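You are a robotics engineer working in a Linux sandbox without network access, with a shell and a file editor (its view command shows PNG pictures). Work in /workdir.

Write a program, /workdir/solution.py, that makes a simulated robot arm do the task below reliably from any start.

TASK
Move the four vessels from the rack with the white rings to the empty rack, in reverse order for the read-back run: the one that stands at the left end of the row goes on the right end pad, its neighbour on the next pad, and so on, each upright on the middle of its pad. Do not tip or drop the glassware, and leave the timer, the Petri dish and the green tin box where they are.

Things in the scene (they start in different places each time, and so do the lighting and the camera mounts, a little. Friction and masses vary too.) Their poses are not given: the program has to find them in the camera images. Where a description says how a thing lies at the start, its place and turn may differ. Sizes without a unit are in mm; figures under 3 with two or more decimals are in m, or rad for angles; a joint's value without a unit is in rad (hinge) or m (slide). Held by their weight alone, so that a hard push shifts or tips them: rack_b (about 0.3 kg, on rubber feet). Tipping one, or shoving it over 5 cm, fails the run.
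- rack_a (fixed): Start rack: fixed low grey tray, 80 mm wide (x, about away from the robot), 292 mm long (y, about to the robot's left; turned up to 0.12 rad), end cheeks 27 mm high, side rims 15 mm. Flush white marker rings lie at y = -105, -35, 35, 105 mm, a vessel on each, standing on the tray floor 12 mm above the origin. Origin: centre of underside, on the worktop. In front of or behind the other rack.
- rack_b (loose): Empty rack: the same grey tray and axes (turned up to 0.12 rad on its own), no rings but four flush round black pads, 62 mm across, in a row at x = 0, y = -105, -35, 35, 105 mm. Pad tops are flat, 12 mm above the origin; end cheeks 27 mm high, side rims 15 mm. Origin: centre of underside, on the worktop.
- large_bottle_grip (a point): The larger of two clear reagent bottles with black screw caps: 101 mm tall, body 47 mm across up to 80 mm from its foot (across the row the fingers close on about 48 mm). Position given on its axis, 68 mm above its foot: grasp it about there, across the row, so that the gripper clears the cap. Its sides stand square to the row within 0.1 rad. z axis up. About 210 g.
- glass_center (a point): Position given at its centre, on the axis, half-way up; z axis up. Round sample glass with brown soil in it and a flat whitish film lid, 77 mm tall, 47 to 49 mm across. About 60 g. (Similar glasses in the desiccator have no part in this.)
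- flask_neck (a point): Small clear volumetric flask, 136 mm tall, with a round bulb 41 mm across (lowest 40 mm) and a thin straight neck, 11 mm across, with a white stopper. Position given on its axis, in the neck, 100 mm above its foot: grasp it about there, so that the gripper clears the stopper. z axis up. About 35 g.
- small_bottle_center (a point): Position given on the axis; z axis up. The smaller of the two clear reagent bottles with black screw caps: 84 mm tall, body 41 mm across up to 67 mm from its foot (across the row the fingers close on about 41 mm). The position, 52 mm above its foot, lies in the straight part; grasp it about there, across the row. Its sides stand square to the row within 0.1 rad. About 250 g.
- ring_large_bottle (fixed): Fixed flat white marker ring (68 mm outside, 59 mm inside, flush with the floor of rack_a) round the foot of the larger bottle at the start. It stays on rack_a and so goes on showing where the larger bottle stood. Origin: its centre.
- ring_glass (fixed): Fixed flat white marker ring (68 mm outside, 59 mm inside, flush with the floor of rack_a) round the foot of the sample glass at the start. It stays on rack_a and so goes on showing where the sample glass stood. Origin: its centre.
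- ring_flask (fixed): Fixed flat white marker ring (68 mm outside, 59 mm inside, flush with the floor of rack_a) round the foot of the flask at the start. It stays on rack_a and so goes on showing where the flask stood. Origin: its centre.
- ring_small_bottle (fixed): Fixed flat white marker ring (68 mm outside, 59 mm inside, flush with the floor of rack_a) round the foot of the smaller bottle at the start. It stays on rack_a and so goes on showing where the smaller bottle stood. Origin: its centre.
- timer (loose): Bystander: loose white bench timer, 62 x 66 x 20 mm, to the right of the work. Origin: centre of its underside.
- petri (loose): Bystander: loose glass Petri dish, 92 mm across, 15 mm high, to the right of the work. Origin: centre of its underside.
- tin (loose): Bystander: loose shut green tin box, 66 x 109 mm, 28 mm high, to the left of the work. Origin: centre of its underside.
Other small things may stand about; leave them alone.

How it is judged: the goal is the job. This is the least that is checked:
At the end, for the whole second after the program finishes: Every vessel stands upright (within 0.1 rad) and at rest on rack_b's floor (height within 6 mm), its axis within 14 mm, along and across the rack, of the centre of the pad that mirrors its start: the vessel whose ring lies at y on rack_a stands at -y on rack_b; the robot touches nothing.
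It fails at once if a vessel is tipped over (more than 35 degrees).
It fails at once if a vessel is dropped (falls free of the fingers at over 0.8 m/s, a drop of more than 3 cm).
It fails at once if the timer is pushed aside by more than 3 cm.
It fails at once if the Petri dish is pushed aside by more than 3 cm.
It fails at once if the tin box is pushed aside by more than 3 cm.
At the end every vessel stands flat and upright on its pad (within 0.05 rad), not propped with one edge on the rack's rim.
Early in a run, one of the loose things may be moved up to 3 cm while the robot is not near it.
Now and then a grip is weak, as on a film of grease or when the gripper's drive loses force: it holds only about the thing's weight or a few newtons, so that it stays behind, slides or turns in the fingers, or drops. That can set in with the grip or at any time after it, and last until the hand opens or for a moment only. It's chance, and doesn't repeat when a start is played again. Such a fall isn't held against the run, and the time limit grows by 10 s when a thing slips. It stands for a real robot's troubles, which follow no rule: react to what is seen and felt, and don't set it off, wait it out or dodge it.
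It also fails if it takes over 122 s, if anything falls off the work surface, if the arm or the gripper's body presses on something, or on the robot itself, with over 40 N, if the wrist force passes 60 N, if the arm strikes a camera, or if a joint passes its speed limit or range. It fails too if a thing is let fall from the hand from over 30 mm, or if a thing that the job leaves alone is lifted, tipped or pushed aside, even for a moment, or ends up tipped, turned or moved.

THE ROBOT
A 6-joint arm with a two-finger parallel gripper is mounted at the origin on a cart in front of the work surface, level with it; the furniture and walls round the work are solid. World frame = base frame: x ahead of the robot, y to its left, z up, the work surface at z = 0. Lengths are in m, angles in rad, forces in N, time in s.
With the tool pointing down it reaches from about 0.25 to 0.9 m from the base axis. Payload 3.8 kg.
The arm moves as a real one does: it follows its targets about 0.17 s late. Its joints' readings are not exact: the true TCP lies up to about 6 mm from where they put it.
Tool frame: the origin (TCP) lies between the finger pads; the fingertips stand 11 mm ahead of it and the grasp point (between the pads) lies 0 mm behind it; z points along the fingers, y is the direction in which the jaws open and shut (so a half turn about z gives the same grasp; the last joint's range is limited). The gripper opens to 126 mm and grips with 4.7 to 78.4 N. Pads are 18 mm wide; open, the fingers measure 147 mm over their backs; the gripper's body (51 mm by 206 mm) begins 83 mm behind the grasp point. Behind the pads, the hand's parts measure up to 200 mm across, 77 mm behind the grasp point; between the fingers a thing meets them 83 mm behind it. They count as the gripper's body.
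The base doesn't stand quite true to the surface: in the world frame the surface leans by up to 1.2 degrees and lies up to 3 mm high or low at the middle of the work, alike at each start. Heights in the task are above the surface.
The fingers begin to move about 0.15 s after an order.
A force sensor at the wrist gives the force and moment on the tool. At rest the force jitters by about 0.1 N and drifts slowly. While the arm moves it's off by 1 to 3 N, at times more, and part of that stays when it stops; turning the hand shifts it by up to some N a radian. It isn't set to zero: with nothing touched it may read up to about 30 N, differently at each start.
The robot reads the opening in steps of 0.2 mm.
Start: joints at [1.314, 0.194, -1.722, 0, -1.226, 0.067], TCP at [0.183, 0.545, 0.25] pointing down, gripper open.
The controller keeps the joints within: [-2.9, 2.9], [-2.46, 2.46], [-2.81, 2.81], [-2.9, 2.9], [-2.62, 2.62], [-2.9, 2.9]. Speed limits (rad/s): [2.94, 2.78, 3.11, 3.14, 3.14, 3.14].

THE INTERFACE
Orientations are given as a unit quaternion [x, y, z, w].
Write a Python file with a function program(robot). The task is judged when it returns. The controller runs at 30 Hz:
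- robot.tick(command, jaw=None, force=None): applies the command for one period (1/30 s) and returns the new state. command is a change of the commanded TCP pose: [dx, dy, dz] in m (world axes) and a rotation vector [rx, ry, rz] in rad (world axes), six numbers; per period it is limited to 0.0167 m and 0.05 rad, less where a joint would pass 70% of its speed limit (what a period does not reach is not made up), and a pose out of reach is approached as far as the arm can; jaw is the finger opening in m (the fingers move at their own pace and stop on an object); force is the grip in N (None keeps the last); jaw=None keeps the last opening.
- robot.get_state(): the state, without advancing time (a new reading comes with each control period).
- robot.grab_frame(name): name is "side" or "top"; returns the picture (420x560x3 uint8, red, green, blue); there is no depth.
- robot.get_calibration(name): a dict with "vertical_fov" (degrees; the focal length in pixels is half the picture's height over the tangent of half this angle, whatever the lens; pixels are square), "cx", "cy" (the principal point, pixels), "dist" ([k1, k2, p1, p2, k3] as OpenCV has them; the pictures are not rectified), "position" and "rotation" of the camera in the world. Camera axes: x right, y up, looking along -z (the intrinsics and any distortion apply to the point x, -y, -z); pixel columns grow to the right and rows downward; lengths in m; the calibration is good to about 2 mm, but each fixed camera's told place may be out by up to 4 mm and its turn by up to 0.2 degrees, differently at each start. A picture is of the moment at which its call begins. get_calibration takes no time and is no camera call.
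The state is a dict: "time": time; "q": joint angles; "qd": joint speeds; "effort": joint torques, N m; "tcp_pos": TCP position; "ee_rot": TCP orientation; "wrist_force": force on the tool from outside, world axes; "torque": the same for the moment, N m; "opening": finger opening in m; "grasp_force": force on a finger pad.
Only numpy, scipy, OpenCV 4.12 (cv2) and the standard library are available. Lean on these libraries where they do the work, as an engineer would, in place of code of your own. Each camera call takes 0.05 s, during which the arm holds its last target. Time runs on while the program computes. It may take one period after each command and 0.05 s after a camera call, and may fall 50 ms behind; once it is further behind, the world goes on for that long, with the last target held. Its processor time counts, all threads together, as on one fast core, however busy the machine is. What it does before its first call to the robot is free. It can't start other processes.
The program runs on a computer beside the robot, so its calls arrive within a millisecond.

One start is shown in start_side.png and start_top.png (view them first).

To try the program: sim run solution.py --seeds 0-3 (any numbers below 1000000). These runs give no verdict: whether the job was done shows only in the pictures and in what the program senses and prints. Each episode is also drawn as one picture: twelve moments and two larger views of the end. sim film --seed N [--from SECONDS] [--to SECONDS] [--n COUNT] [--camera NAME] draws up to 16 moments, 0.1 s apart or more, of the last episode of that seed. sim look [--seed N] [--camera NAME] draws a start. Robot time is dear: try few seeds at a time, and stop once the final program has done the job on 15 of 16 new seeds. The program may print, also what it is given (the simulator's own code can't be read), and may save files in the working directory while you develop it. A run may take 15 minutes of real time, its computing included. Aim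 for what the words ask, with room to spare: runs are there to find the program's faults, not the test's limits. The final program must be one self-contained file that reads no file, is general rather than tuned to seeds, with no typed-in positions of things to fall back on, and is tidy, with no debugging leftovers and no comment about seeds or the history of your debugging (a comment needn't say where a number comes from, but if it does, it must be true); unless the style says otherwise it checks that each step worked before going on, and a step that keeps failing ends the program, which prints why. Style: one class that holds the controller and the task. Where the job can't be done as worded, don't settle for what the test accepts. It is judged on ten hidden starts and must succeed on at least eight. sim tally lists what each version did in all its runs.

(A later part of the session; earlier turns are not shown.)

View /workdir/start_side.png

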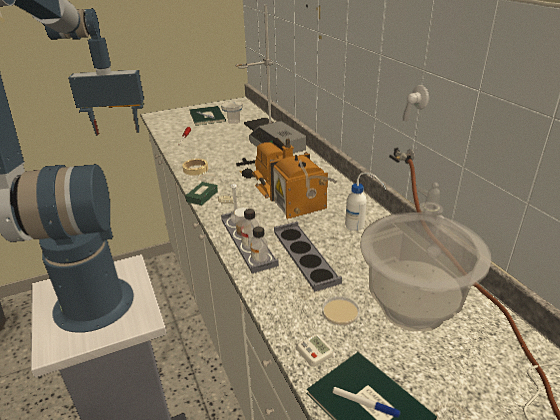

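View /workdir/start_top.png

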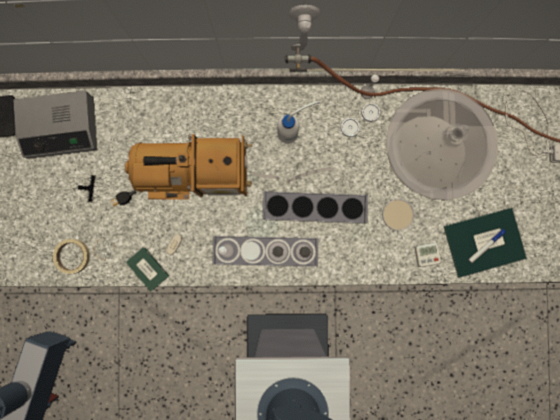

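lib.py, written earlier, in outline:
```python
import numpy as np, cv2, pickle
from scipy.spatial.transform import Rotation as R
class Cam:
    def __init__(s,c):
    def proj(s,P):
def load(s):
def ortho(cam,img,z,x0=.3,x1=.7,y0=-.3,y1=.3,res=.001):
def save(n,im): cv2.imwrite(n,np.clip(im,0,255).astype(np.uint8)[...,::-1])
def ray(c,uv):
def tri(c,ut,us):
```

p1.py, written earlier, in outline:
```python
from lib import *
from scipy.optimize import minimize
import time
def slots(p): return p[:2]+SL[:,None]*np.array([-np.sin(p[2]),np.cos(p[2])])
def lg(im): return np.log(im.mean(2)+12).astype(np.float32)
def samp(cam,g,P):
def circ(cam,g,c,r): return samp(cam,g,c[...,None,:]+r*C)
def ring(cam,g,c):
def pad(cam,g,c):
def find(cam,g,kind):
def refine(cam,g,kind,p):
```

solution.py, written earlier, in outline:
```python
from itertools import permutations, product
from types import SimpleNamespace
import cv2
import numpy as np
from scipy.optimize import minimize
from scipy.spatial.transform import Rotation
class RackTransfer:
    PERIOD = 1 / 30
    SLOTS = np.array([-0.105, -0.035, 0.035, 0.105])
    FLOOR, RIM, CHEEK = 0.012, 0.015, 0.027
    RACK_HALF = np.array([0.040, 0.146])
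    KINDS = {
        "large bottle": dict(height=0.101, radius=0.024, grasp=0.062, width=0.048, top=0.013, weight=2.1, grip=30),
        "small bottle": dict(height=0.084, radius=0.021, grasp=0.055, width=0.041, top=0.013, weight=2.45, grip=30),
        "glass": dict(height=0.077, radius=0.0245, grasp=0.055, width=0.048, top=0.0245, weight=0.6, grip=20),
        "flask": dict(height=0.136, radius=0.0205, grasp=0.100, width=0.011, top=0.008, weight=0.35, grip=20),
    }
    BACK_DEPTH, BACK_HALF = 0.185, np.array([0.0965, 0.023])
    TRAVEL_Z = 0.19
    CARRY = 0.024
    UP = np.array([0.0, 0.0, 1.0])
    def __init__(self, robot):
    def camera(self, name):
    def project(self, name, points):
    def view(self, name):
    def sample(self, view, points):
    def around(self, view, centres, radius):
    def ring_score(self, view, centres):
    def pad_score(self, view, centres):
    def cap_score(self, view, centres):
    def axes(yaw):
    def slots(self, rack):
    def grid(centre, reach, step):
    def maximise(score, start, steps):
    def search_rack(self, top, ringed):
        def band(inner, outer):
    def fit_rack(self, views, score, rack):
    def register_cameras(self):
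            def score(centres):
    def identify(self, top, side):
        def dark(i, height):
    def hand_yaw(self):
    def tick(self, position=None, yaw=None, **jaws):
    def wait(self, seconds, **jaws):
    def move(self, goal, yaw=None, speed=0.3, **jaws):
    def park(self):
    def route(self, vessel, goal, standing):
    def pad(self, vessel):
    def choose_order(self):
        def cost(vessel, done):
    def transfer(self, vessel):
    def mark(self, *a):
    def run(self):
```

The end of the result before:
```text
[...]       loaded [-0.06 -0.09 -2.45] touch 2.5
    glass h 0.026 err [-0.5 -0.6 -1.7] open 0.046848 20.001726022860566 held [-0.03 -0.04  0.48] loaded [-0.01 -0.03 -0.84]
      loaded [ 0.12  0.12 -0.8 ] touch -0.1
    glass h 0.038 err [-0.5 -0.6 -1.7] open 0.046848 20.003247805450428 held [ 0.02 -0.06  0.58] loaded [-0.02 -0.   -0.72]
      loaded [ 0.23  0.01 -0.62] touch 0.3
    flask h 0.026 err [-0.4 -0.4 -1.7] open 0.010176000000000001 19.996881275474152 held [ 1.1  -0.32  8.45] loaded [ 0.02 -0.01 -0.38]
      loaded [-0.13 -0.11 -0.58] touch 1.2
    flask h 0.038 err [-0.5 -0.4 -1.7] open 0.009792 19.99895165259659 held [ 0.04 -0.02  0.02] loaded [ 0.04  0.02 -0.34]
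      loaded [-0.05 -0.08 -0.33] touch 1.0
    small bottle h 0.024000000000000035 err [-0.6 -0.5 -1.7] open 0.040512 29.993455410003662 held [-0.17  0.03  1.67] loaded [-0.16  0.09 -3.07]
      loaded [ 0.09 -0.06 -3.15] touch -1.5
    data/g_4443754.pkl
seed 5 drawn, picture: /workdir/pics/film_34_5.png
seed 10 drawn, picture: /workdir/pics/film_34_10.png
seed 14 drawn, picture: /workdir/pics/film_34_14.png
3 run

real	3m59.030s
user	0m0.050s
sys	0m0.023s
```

```bash
cd /workdir; python3 - <<'E'
from lib import *;import glob
d=pickle.load(open('data/g_4434234.pkl','rb'));log=[s for s in d['log'] if 32<s['time']<72]
g=lambda k:np.array([s[k] for s in log])
F=g('wrist_force')-g('wrist_force')[0]
plot('o.png',g('time'),[('F',F),('Fz',np.clip(F[:,2],-2,2)),('Fxy',np.clip(F[:,:2],-2,2)),('z',np.clip(g('tcp_pos')[:,2],0,.14)),('xy',g('tcp_pos')[:,:2]-[.5,0]),('op',g('opening')),('gf',g('grasp_force'))])
rows=[];rows2=[]
for f in sorted(glob.glob('data/g_*')):
    d=pickle.load(open(f,'rb'))
    rows.append(np.hstack([cv2.resize(d['frames'][m[2]+1][2][55:195,70:220],None,fx=2.2,fy=2.2,interpolation=cv2.INTER_CUBIC) for m in d['marks'] if m[0]=='placed']))
    rows.append(np.hstack([cv2.resize(d['frames'][m[2]][2][65:205,60:210],None,fx=2.2,fy=2.2,interpolation=cv2.INTER_CUBIC) for m in d['marks'] if m[0]=='placed']))
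save('o2.png',np.vstack(rows))
E
```

View /workdir/o.png

View /workdir/o2.png

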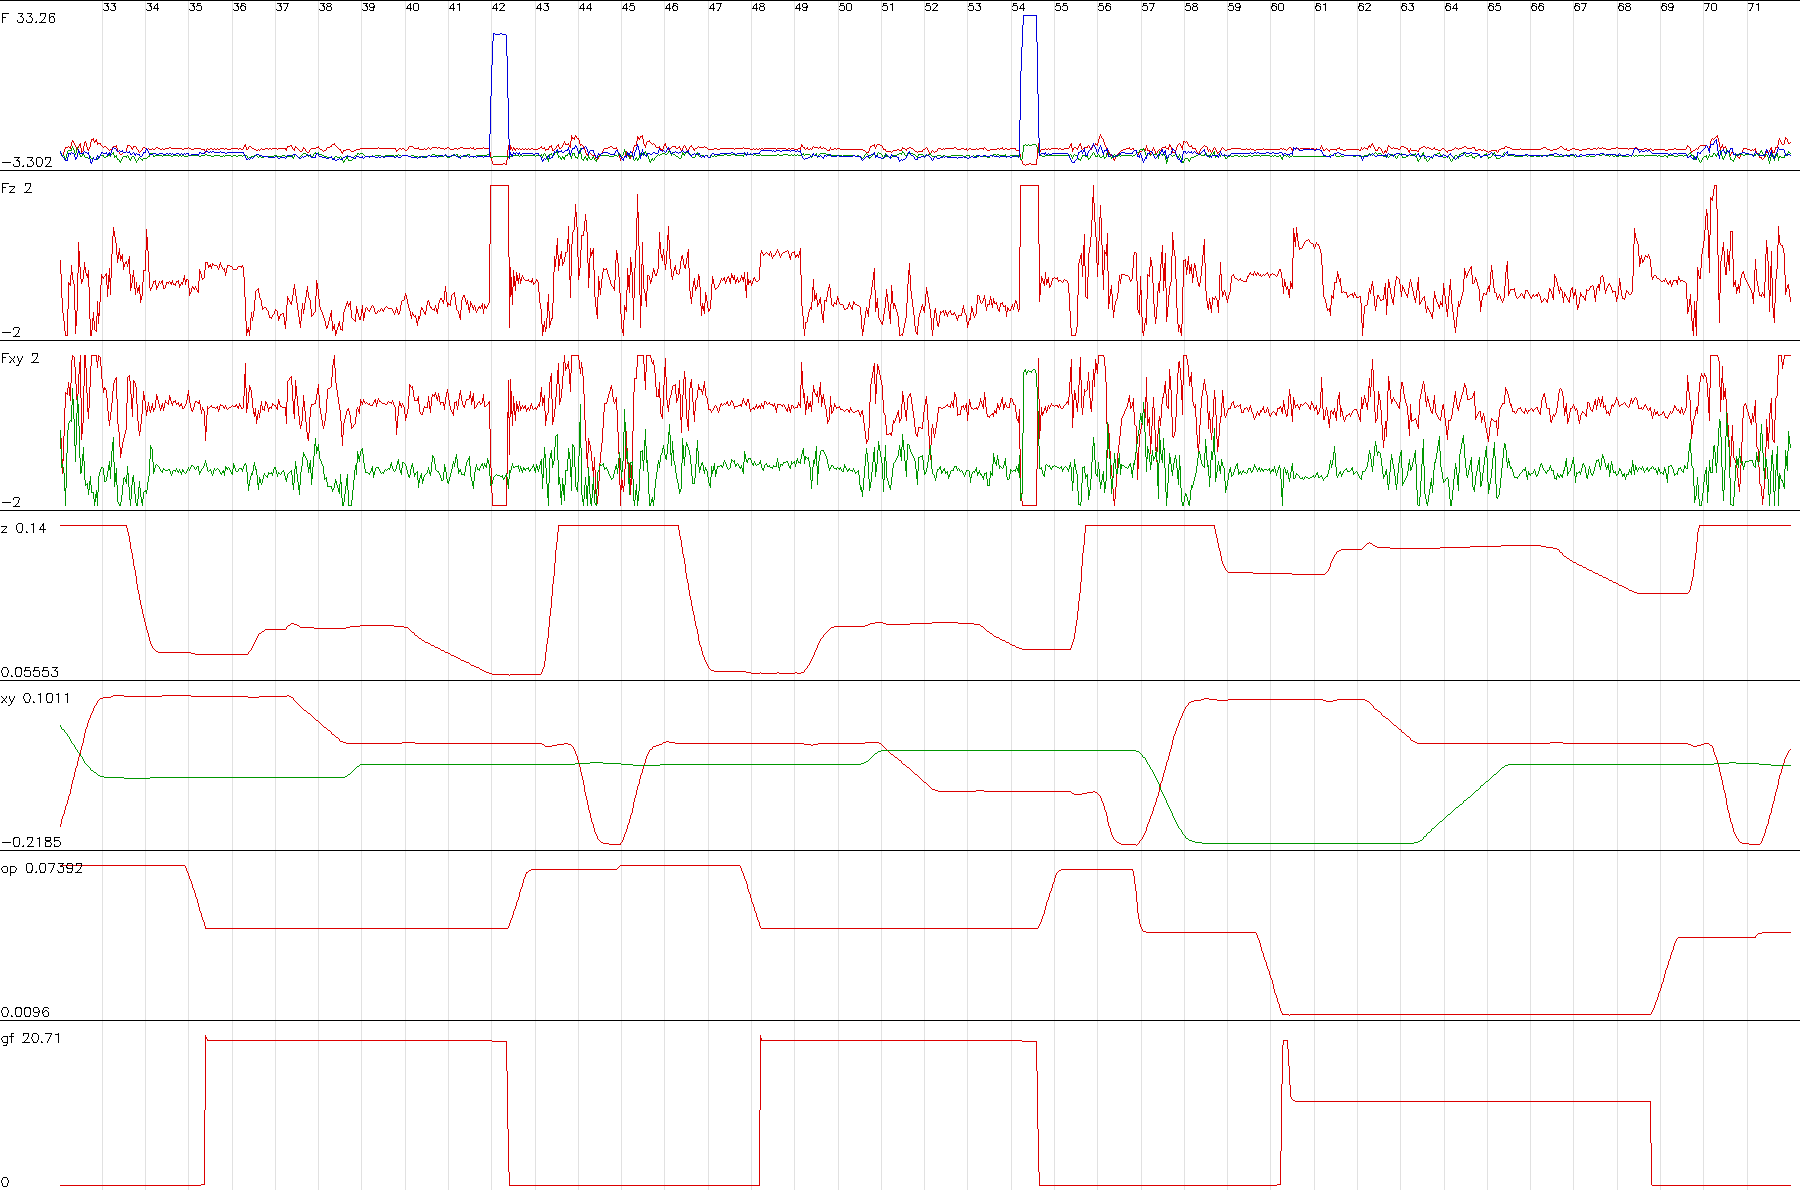

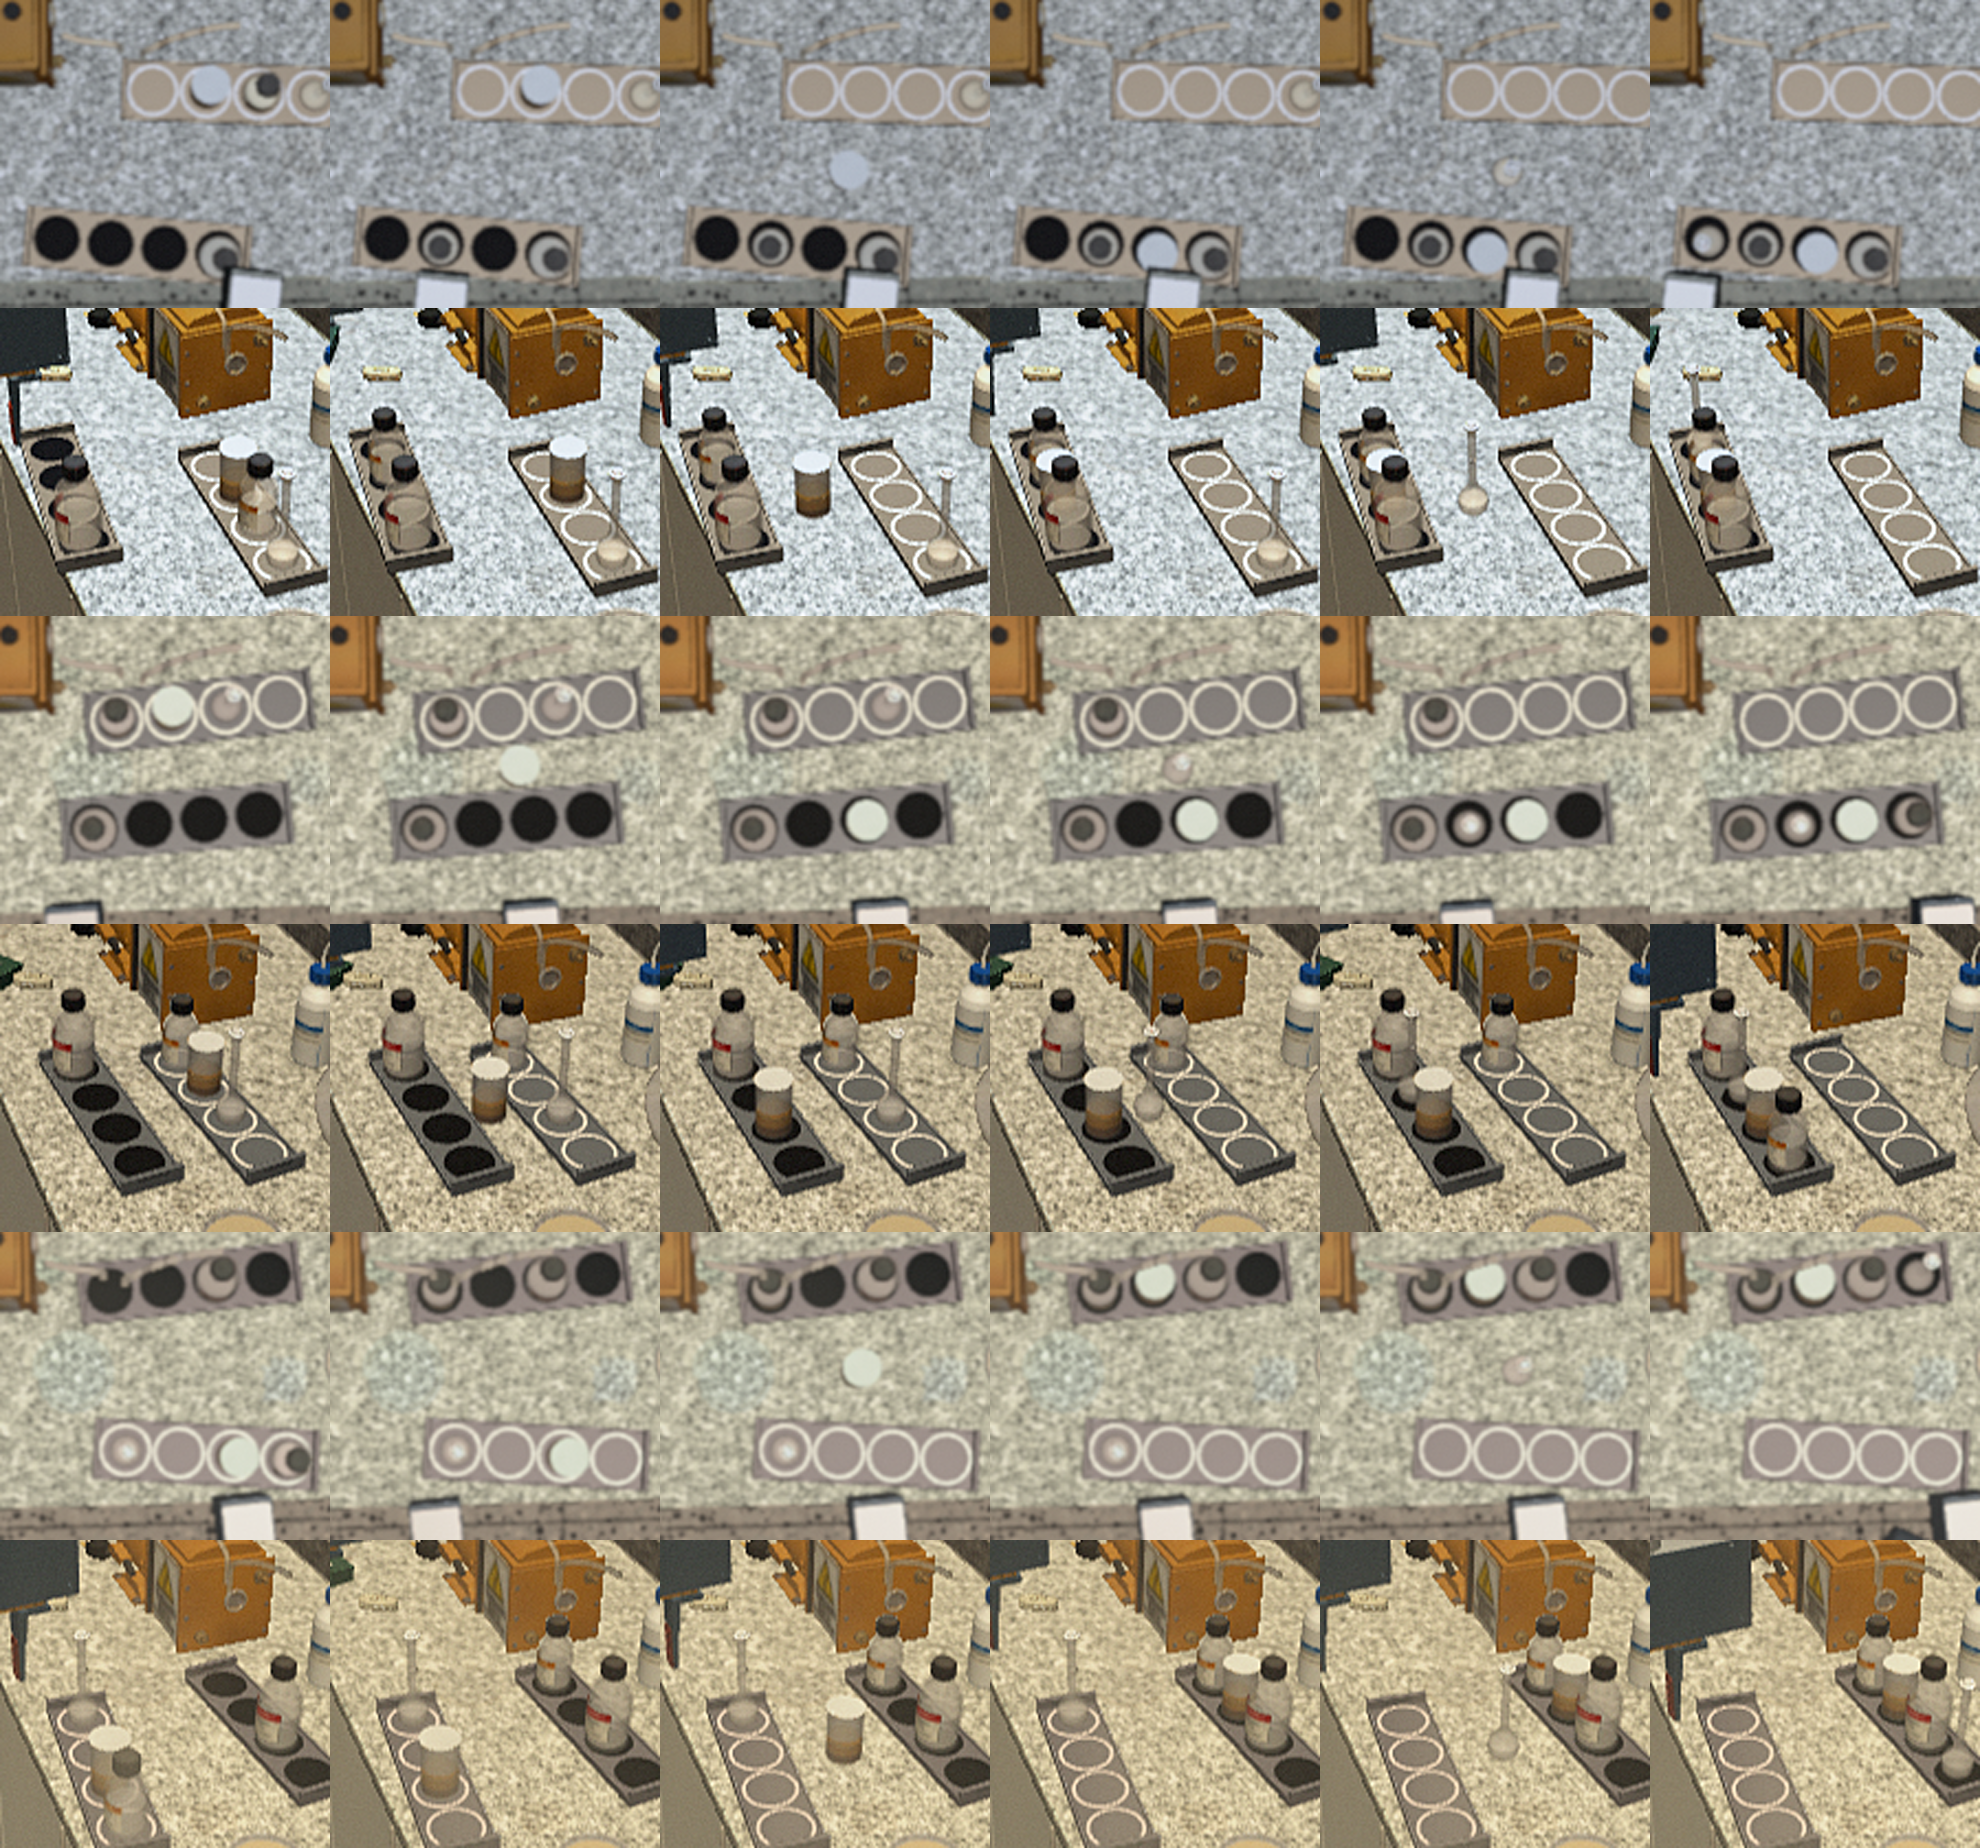

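```bash
cd /workdir; cat > off.py <<'E'
from lib import *;import glob,time
from types import SimpleNamespace as NS
from solution import RackTransfer
class Fake:
    def __init__(s,d):s.d=d
    def get_state(s):return s.d['log'][0]
    def get_calibration(s,n):return s.d['cal'][n]
    def grab_frame(s,n):
        f=np.zeros((420,560,3),np.uint8);assert s.d['frames'][s.k][0]==n;f[100:340,150:420]=s.d['frames'][s.k][2];return f
def opened(f):
    d=pickle.load(open(f,'rb'));r=Fake(d);t=RackTransfer(r);t.cameras={k:NS(**v) for k,v in d['cams'].items()}
    t.rack_a,t.rack_b=d['a'],d['b']
    def view(k):
        r.k=k;return t.view(d['frames'][k][0])
    return d,t,view
np.set_printoptions(precision=2,suppress=True,linewidth=200)
E
cat > t1.py <<'E'
from off import *
rows=[]
for f in sorted(glob.glob('data/g_*')):
    d,t,view=opened(f);seq=[]
    for m in d['marks']:
        if m[0]=='gripped':seq.append([])
        if m[0]!='placed':seq[-1].append(m)
    for s in seq:
        K=t.KINDS[s[0][1]];r=[]
        for m in [s[i] for i in np.linspace(0,len(s)-1,13).astype(int)]:
            st=d['frames'][m[2]][1];c=st['tcp_pos']+(K['height']-K['grasp'])*t.UP
            v=c-t.cameras['side'].position;e=np.array([v[1],-v[0],0]);e/=np.linalg.norm(e)
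            U,Z=np.meshgrid(np.arange(-.035,.035,.0005),np.arange(.025,-.06,-.0008))
            uv=t.project('side',c+U[...,None]*e+Z[...,None]*t.UP).astype(np.float32)
            o=cv2.remap(view(m[2]).rgb,uv,None,cv2.INTER_LINEAR);cv2.drawMarker(o,(70,31),(0,255,0),0,5);r.append(o)
        rows.append(np.hstack(r))
save('o.png',np.vstack(rows))
E
python3 t1.py
```

View /workdir/o.png

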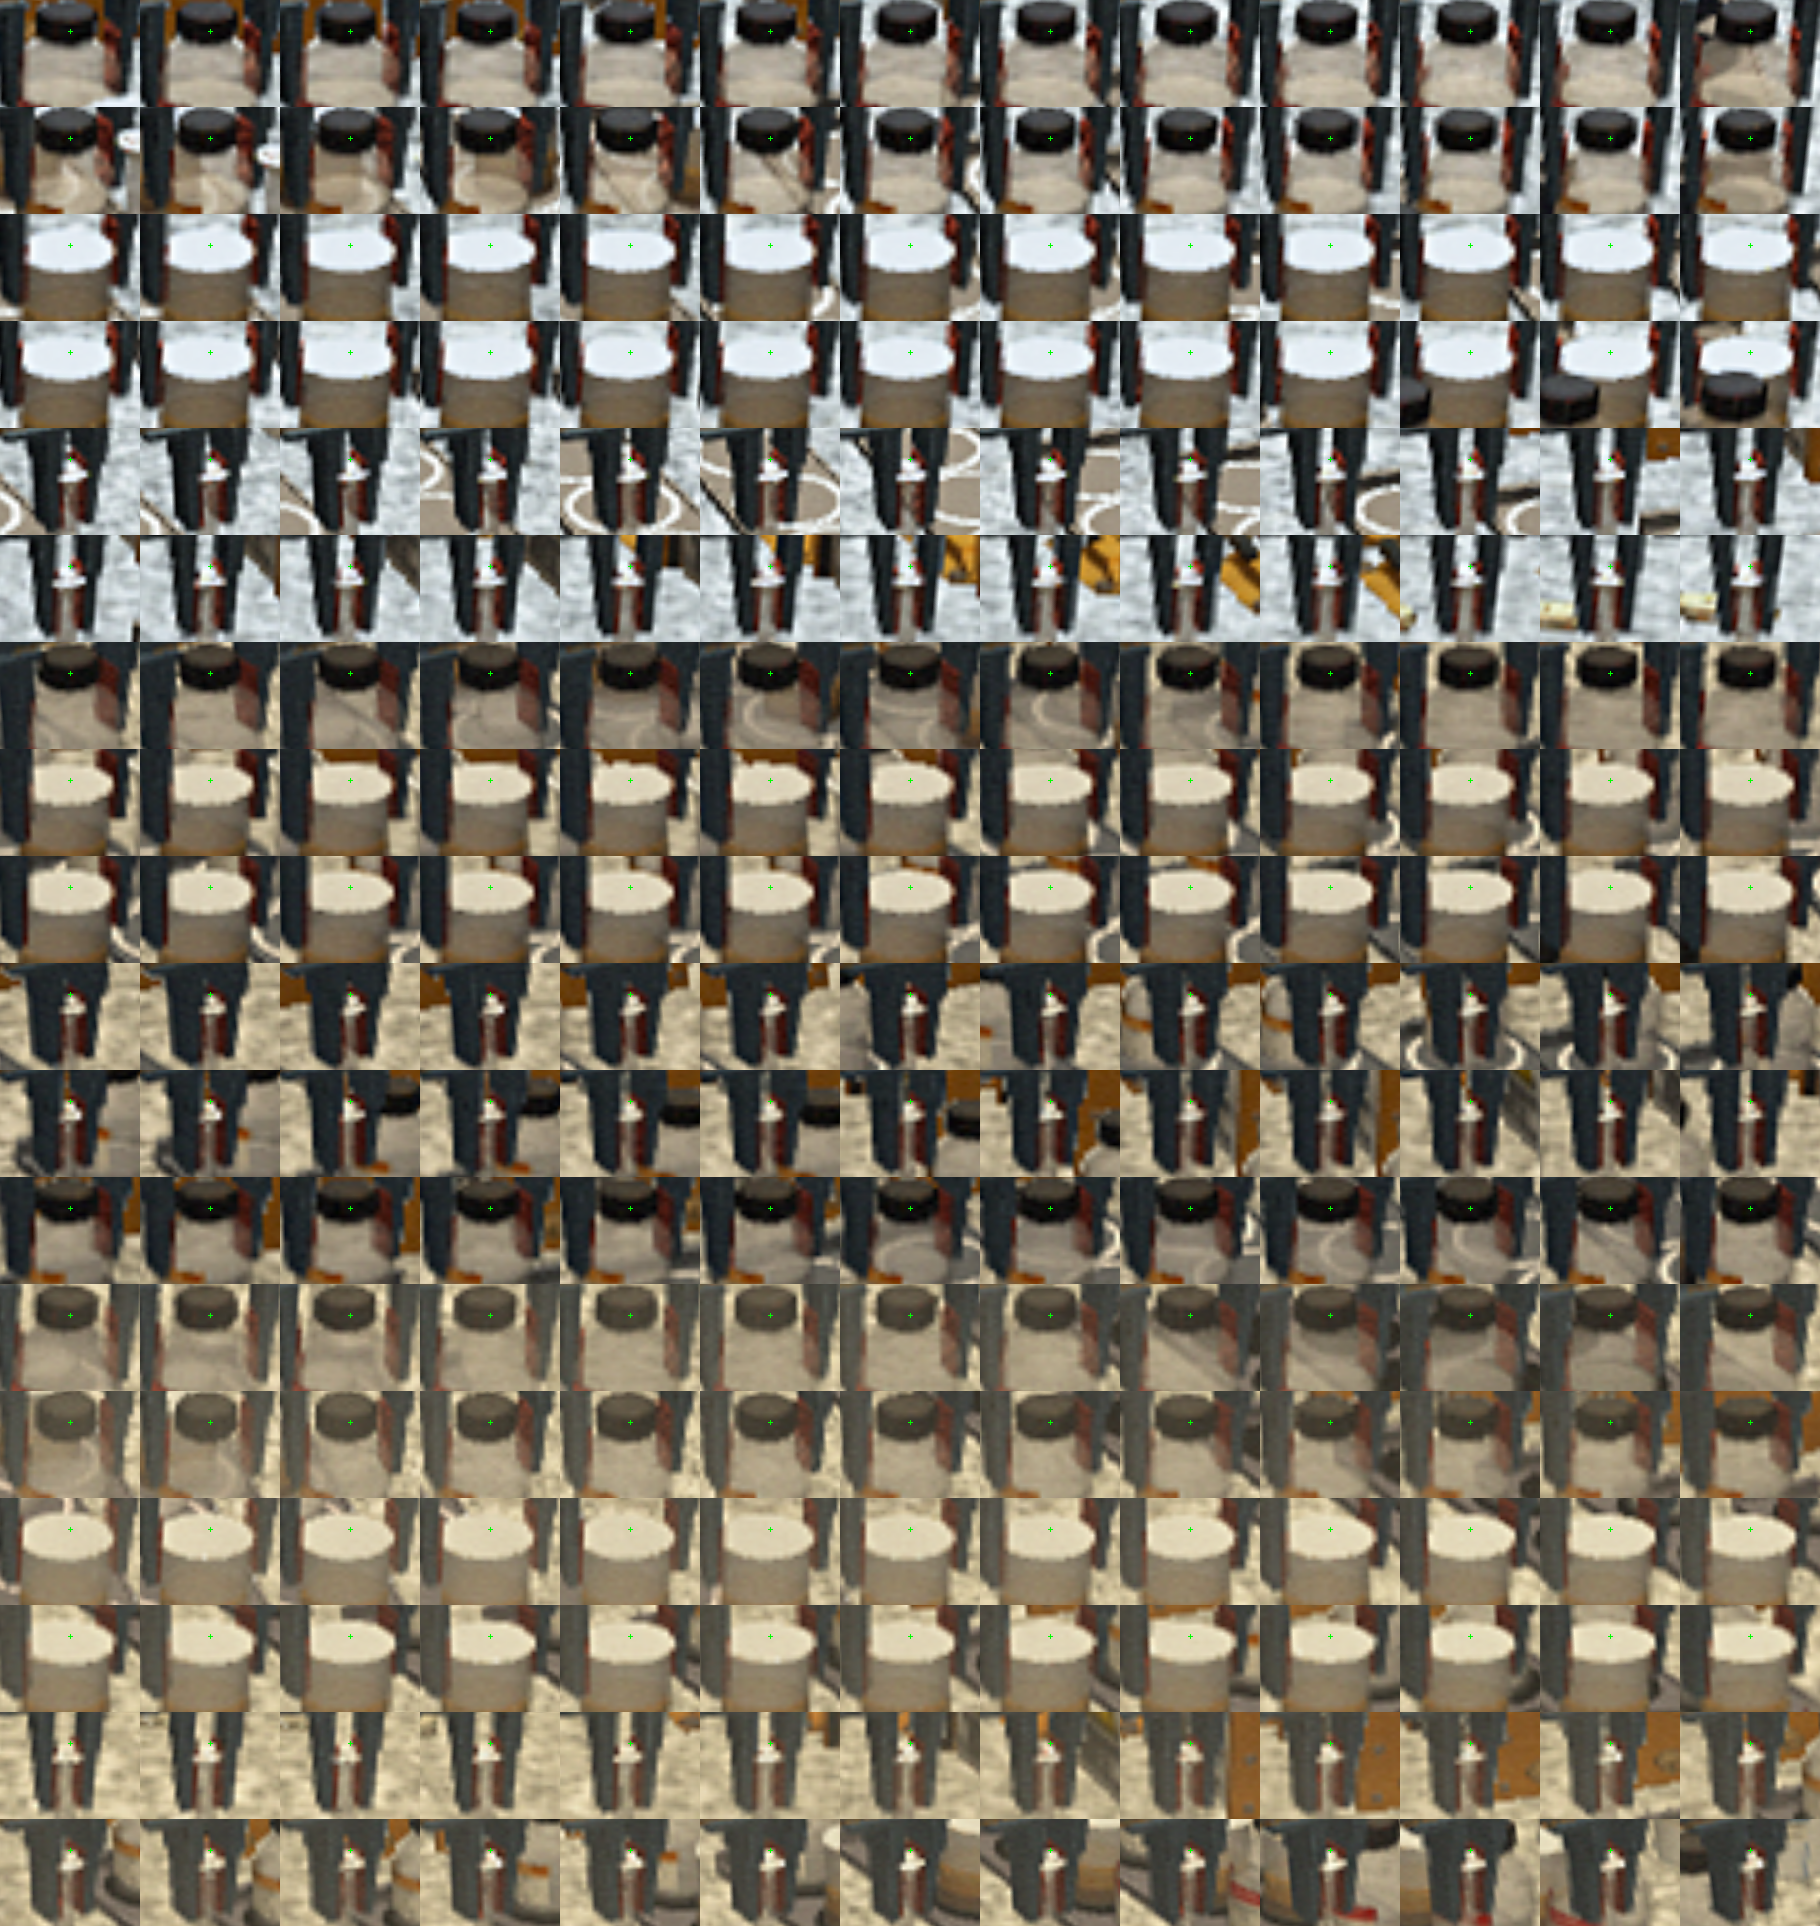

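```bash
cd /workdir; cat > t2.py <<'E'
from off import *
import p1
# cap heights from parallax
rows={0:[],1:[]}
for s in range(16):
    c,i,d=load(s);g=p1.lg(i['top']);_,(a,_)=p1.find(c['top'],g,p1.ring);gs=p1.lg(i['side'])
    b=[(p1.top(c['top'],g,xy,.124,.013,-1),xy) for xy in p1.slots(a)];b=sorted(b,key=lambda t:-t[0][0])[:2]
    def hgt(xy):
        z=np.arange(.08,.15,.001);v=p1.samp(c['side'],gs,np.c_[np.tile(xy,(len(z),1)),z][None])[0];return z[np.convolve(v-6,np.ones(25),'same').argmin()]
    b.sort(key=lambda t:hgt(t[1]))
    for k,((sc,p),xy) in enumerate(b):rows[k].append(np.r_[xy-c['top'].p[:2],p[:2]-xy,hgt(xy)])
for k in rows:
    r=np.array(rows[k]);A=np.r_[np.c_[r[:,0],np.ones(16),np.zeros(16)],np.c_[r[:,1],np.zeros(16),np.ones(16)]];y=np.r_[r[:,2],r[:,3]]
    x=np.linalg.lstsq(A,y,rcond=None)[0];print('top z',.124+x[0]*1.29,'lean mm',x[1:]*1000,'res',np.std(A@x-y)*1000,'side mid',r[:,4].mean())
E
python3 t2.py
```

```text
top z 0.10574005712806328 lean mm [ 1.77 -0.96] res 0.7244873928960112 side mid 0.09787500000000002
top z 0.12524924098366244 lean mm [ 1.86 -1.04] res 0.6236600411115464 side mid 0.11487500000000003
```

```bash
cd /workdir; cat > t3.py <<'E'
from off import *
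up=np.array([.016,-.009,1])
H={'large bottle':.112,'small bottle':.094,'glass':.075,'flask':.132}
def col(t,v,P):
    px=t.project(v.name,P).astype(np.float32);g=px.reshape(-1,px.shape[-2],2)
    return cv2.remap(np.log(v.rgb+12),g,None,cv2.INTER_LINEAR).reshape(px.shape[:-1]+(3,))
def ar(t,v,c,r): return col(t,v,c[...,None,:]+r*t.circle[::2])
def score(t,v,v0,name,c0,feet,bench):
    top=feet+H[name]*up;r=t.KINDS[name]['top']
    sig=.3 if 'bottle' in name else .12
    mis=lambda r:np.tanh(np.linalg.norm(ar(t,v,top,r)-c0,axis=-1)/1.73/sig).mean(-1)
    s=mis(r+.0035)-(mis(r-.0035)+mis(r*.3))/2
    if 'bottle' in name: s=(s+t.cap_score(v,top))/2
    if name=='flask':
        b=feet+.02*up
        if bench:
            ch=lambda r:np.tanh(np.linalg.norm(ar(t,v,b,r)-ar(t,v0,b,r),axis=-1)/.15).mean(-1)
            e=(ch(.008)+ch(.016))/2-ch(.025)
        else: e=np.tanh((t.around(v,b,.016)-t.around(v,b,.024))/.2).mean(-1)
        s=(s+e)/2
    return s
def loc(t,v,v0,name,c0,foot,bench=False):
    G=t.grid(foot,.036,.002).reshape(-1,3);s=score(t,v,v0,name,c0,G,bench);k=s.argmax();far=np.linalg.norm(G-G[k],axis=1)>.009
    return '%s %s %.2f/%.2f'%(name[:5],((G[k]-foot)[:2]*1000).round(),s[k],s[far].max())
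def colours(t,v0,feet):
    c={n:np.median(ar(t,v0,feet[n]+H[n]*up,t.KINDS[n]['top']*.5),0) for n in H};c['flask']=c['glass'];return c
for f in sorted(glob.glob('data/g_*')):
    d,t,view=opened(f);v0=view(4);feet={v['name']:t.slots(t.rack_a)[v['ring']] for v in d['vessels']};c=colours(t,v0,feet);print(f)
    for m in d['marks']:
        if m[0]=='placed':
            feet[m[1]]=m[3];v=view(m[2]+1);print(' | '.join(loc(t,v,v0,n,c[n],feet[n],feet[n][2]<.006)+('B' if feet[n][2]<.006 else ' ') for n in H))
for s in range(16):
    d=pickle.load(open(f'data/s{s}.pkl','rb'));r=NS(get_state=lambda:d['st'],get_calibration=lambda n:d['cal'][n],grab_frame=lambda n:d['img'][n][0]);t=RackTransfer(r)
    v=t.view('top');a=t.search_rack(v,True);p,_=t.maximise(lambda p:t.ring_score(v,t.slots(np.r_[p[:2],.012,p[2]])).mean(),a[[0,1,3]],[.002,.002,.01]);t.rack_a=np.r_[p[:2],.012,p[2]]
    import io,contextlib
    with contextlib.redirect_stdout(io.StringIO()): vs=t.identify(v,t.view('side'))
    feet={x.name:x.foot for x in vs};c=colours(t,v,feet);print(s,' | '.join(loc(t,v,v,n,c[n],feet[n]) for n in H))
E
python3 t3.py
```

```text
data/g_4434234.pkl
large [-4.  0.] 0.73/0.35  | small [0. 0.] 0.82/0.32  | glass [ 2. -2.] 0.71/0.45  | flask [ 14. -30.] 0.29/0.29 
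large [-4.  0.] 0.83/0.34  | small [-2.  0.] 0.86/0.28  | glass [ 0. -2.] 0.70/0.44  | flask [ 14. -30.] 0.30/0.29 
large [-6.  0.] 0.67/0.34  | small [-2.  0.] 0.86/0.25  | glass [-4. -2.] 0.78/0.45B | flask [ 14. -30.] 0.28/0.28 
large [-4.  0.] 0.82/0.34  | small [-2. -2.] 0.86/0.25  | glass [-4. -2.] 0.74/0.60  | flask [ 0. -2.] 0.27/0.27 
large [-6.  0.] 0.68/0.36  | small [-2.  0.] 0.86/0.25  | glass [-4. -2.] 0.82/0.44  | flask [-4. -2.] 0.52/0.35B
large [-4.  0.] 0.83/0.35  | small [-4. -2.] 0.86/0.25  | glass [-4. -2.] 0.88/0.47  | flask [-4. -4.] 0.83/0.28 
data/g_4443754.pkl
large [-4. -4.] 0.82/0.20  | small [0. 0.] 0.74/0.37  | glass [2. 0.] 0.83/0.46  | flask [0. 0.] 0.56/0.21 
large [-4. -4.] 0.81/0.20  | small [0. 0.] 0.73/0.37  | glass [-2.  0.] 0.82/0.48B | flask [0. 0.] 0.55/0.21 
large [-4. -4.] 0.80/0.19  | small [0. 0.] 0.73/0.38  | glass [-4.  0.] 0.87/0.49  | flask [0. 0.] 0.55/0.21 
large [-4. -4.] 0.81/0.19  | small [0. 0.] 0.73/0.37  | glass [-4.  0.] 0.87/0.49  | flask [-4.  0.] 0.64/0.20B
large [-4. -4.] 0.80/0.19  | small [0. 0.] 0.74/0.37  | glass [-4.  0.] 0.87/0.48  | flask [-4. -2.] 0.86/0.25 
large [-4. -4.] 0.80/0.19  | small [-2. -2.] 0.51/0.31  | glass [-4.  0.] 0.87/0.49  | flask [-4. -2.] 0.86/0.25 
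data/g_4572424.pkl
large [-4.  0.] 0.44/0.27  | small [0. 0.] 0.67/0.31  | glass [-2.  0.] 0.67/0.49  | flask [0. 0.] 0.49/0.27 
large [-4.  0.] 0.44/0.27  | small [-6. -2.] 0.52/0.43  | glass [-2.  0.] 0.69/0.49  | flask [0. 0.] 0.49/0.27 
large [-4.  2.] 0.43/0.27  | small [-6. -2.] 0.52/0.42  | glass [-4. -2.] 0.81/0.44B | flask [0. 0.] 0.49/0.26 
large [-4.  0.] 0.42/0.27  | small [-6. -2.] 0.52/0.42  | glass [-2.  0.] 0.77/0.64  | flask [0. 0.] 0.49/0.25 
large [-4.  0.] 0.43/0.27  | small [-6. -2.] 0.52/0.42  | glass [-2.  0.] 0.78/0.65  | flask [-4.  0.] 0.56/0.20B
large [-4.  2.] 0.47/0.28  | small [-6. -2.] 0.52/0.43  | glass [-2.  0.] 0.76/0.60  | flask [-4.  0.] 0.77/0.21 
0 large [0. 0.] 0.79/0.30 | small [0. 0.] 0.79/0.37 | glass [4. 2.] 0.70/0.50 | flask [0. 0.] 0.72/0.27
1 large [0. 0.] 0.79/0.29 | small [ 0. -2.] 0.76/0.37 | glass [ 0. -2.] 0.86/0.51 | flask [0. 0.] 0.73/0.26
2 large [0. 0.] 0.81/0.38 | small [ 0. -2.] 0.83/0.33 | glass [2. 2.] 0.82/0.46 | flask [0. 0.] 0.69/0.24
3 large [0. 0.] 0.66/0.30 | small [0. 0.] 0.76/0.33 | glass [ 0. -2.] 0.76/0.49 | flask [0. 0.] 0.47/0.38
4 large [0. 0.] 0.91/0.24 | small [0. 0.] 0.90/0.22 | glass [-2.  2.] 0.68/0.49 | flask [0. 0.] 0.59/0.36
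5 large [0. 0.] 0.84/0.32 | small [0. 0.] 0.82/0.33 | glass [ 0. -2.] 0.71/0.46 | flask [ 14. -30.] 0.29/0.29
6 large [0. 0.] 0.87/0.24 | small [ 0. -2.] 0.79/0.36 | glass [ 0. -4.] 0.56/0.48 | flask [0. 0.] 0.53/0.29
7 large [0. 0.] 0.86/0.37 | small [0. 0.] 0.81/0.36 | glass [0. 0.] 0.84/0.48 | flask [0. 0.] 0.53/0.32
8 large [ 0. -2.] 0.86/0.36 | small [0. 0.] 0.86/0.34 | glass [ 2. -4.] 0.54/0.43 | flask [-20.  36.] 0.24/0.20
9 large [0. 0.] 0.75/0.33 | small [0. 0.] 0.82/0.35 | glass [0. 0.] 0.67/0.52 | flask [-4. 36.] 0.31/0.27
10 large [0. 0.] 0.82/0.24 | small [0. 0.] 0.67/0.32 | glass [-2.  0.] 0.69/0.49 | flask [0. 0.] 0.50/0.19
11 large [0. 0.] 0.75/0.33 | small [0. 0.] 0.77/0.31 | glass [2. 0.] 0.89/0.49 | flask [0. 0.] 0.79/0.22
12 large [2. 0.] 0.72/0.34 | small [0. 0.] 0.77/0.37 | glass [0. 0.] 0.56/0.39 | flask [-20.  34.] 0.47/0.39
13 large [0. 0.] 0.60/0.36 | small [-2.  0.] 0.74/0.30 | glass [0. 0.] 0.47/0.39 | flask [-22.  34.] 0.36/0.35
14 large [2. 0.] 0.56/0.38 | small [0. 0.] 0.74/0.37 | glass [0. 0.] 0.84/0.46 | flask [0. 0.] 0.56/0.20
15 large [0. 0.] 0.87/0.30 | small [0. 0.] 0.80/0.33 | glass [0. 0.] 0.76/0.47 | flask [ 20. -16.] 0.26/0.26
```

```bash
cd /workdir; cat > t4.py <<'E'
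from off import *
ims=[];ser=[]
for f in sorted(glob.glob('data/g_*'))+glob.glob('data/f_*'):
    d,t,view=opened(f)
    for k in (2,3):
        n,s,_=d['frames'][k];v=view(k);Rm=R.from_quat(s['ee_rot']).as_matrix();p=s['tcp_pos']
        U,V=np.meshgrid(np.arange(-.04,.04,.0005),np.arange(-.13,.13,.0005));Q=p+np.stack([U,V,0*U-.185],-1)@Rm.T
        uv=t.project(n,Q).astype(np.float32);o=cv2.remap(v.rgb,uv,None,cv2.INTER_LINEAR)
        if n=='top':
            pr=o[:,55:85].mean((1,2));g=np.gradient(pr);print('ends',(g[40:100].argmax()+40-260)/2,(g[420:490].argmin()+420-260)/2,Rm[:,2].round(4),Rm[:,1].round(3))
        cv2.rectangle(o,(80-46,260-193),(80+46,260+193),(255,0,0));ims.append(o)
    for k in (4,5):
        v=view(k)
        if f[5]=='g':print(v.name,[(t.maximise(lambda p:sc(v,t.slots(np.r_[p[:2],r[2],p[2]])).mean(),r[[0,1,3]],[.002,.002,.01])[0]-r[[0,1,3]])*1000 for r,sc in((t.rack_a,t.ring_score),(t.rack_b,t.pad_score))])
save('o.png',np.hstack(ims))
E
python3 t4.py
```

View /workdir/o.png

```text
ends -97.5 96.5 [-0.  0. -1.] [ 1.  0. -0.]
top [array([ 0.24, -0.19,  3.45]), array([ 0.48, -0.11,  1.21])]
side [array([-0.18,  0.38, -1.24]), array([-0.37,  0.3 ,  0.93])]
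ends -98.0 98.0 [-0.  0. -1.] [ 1.  0. -0.]
top [array([ 0.42, -0.14,  1.92]), array([ 0.22, -0.12,  1.41])]
side [array([-0.53,  0.13, -3.96]), array([-0.54,  0.32, -6.23])]
ends -97.0 97.5 [-0.  0. -1.] [ 1.  0. -0.]
top [array([ 0.26, -0.07, -1.03]), array([ 0.48, -0.3 ,  3.2 ])]
side [array([-0.69,  0.47,  2.11]), array([-0.36,  0.3 , -0.47])]
ends -97.5 97.0 [-0.  0. -1.] [ 1.  0. -0.]
```

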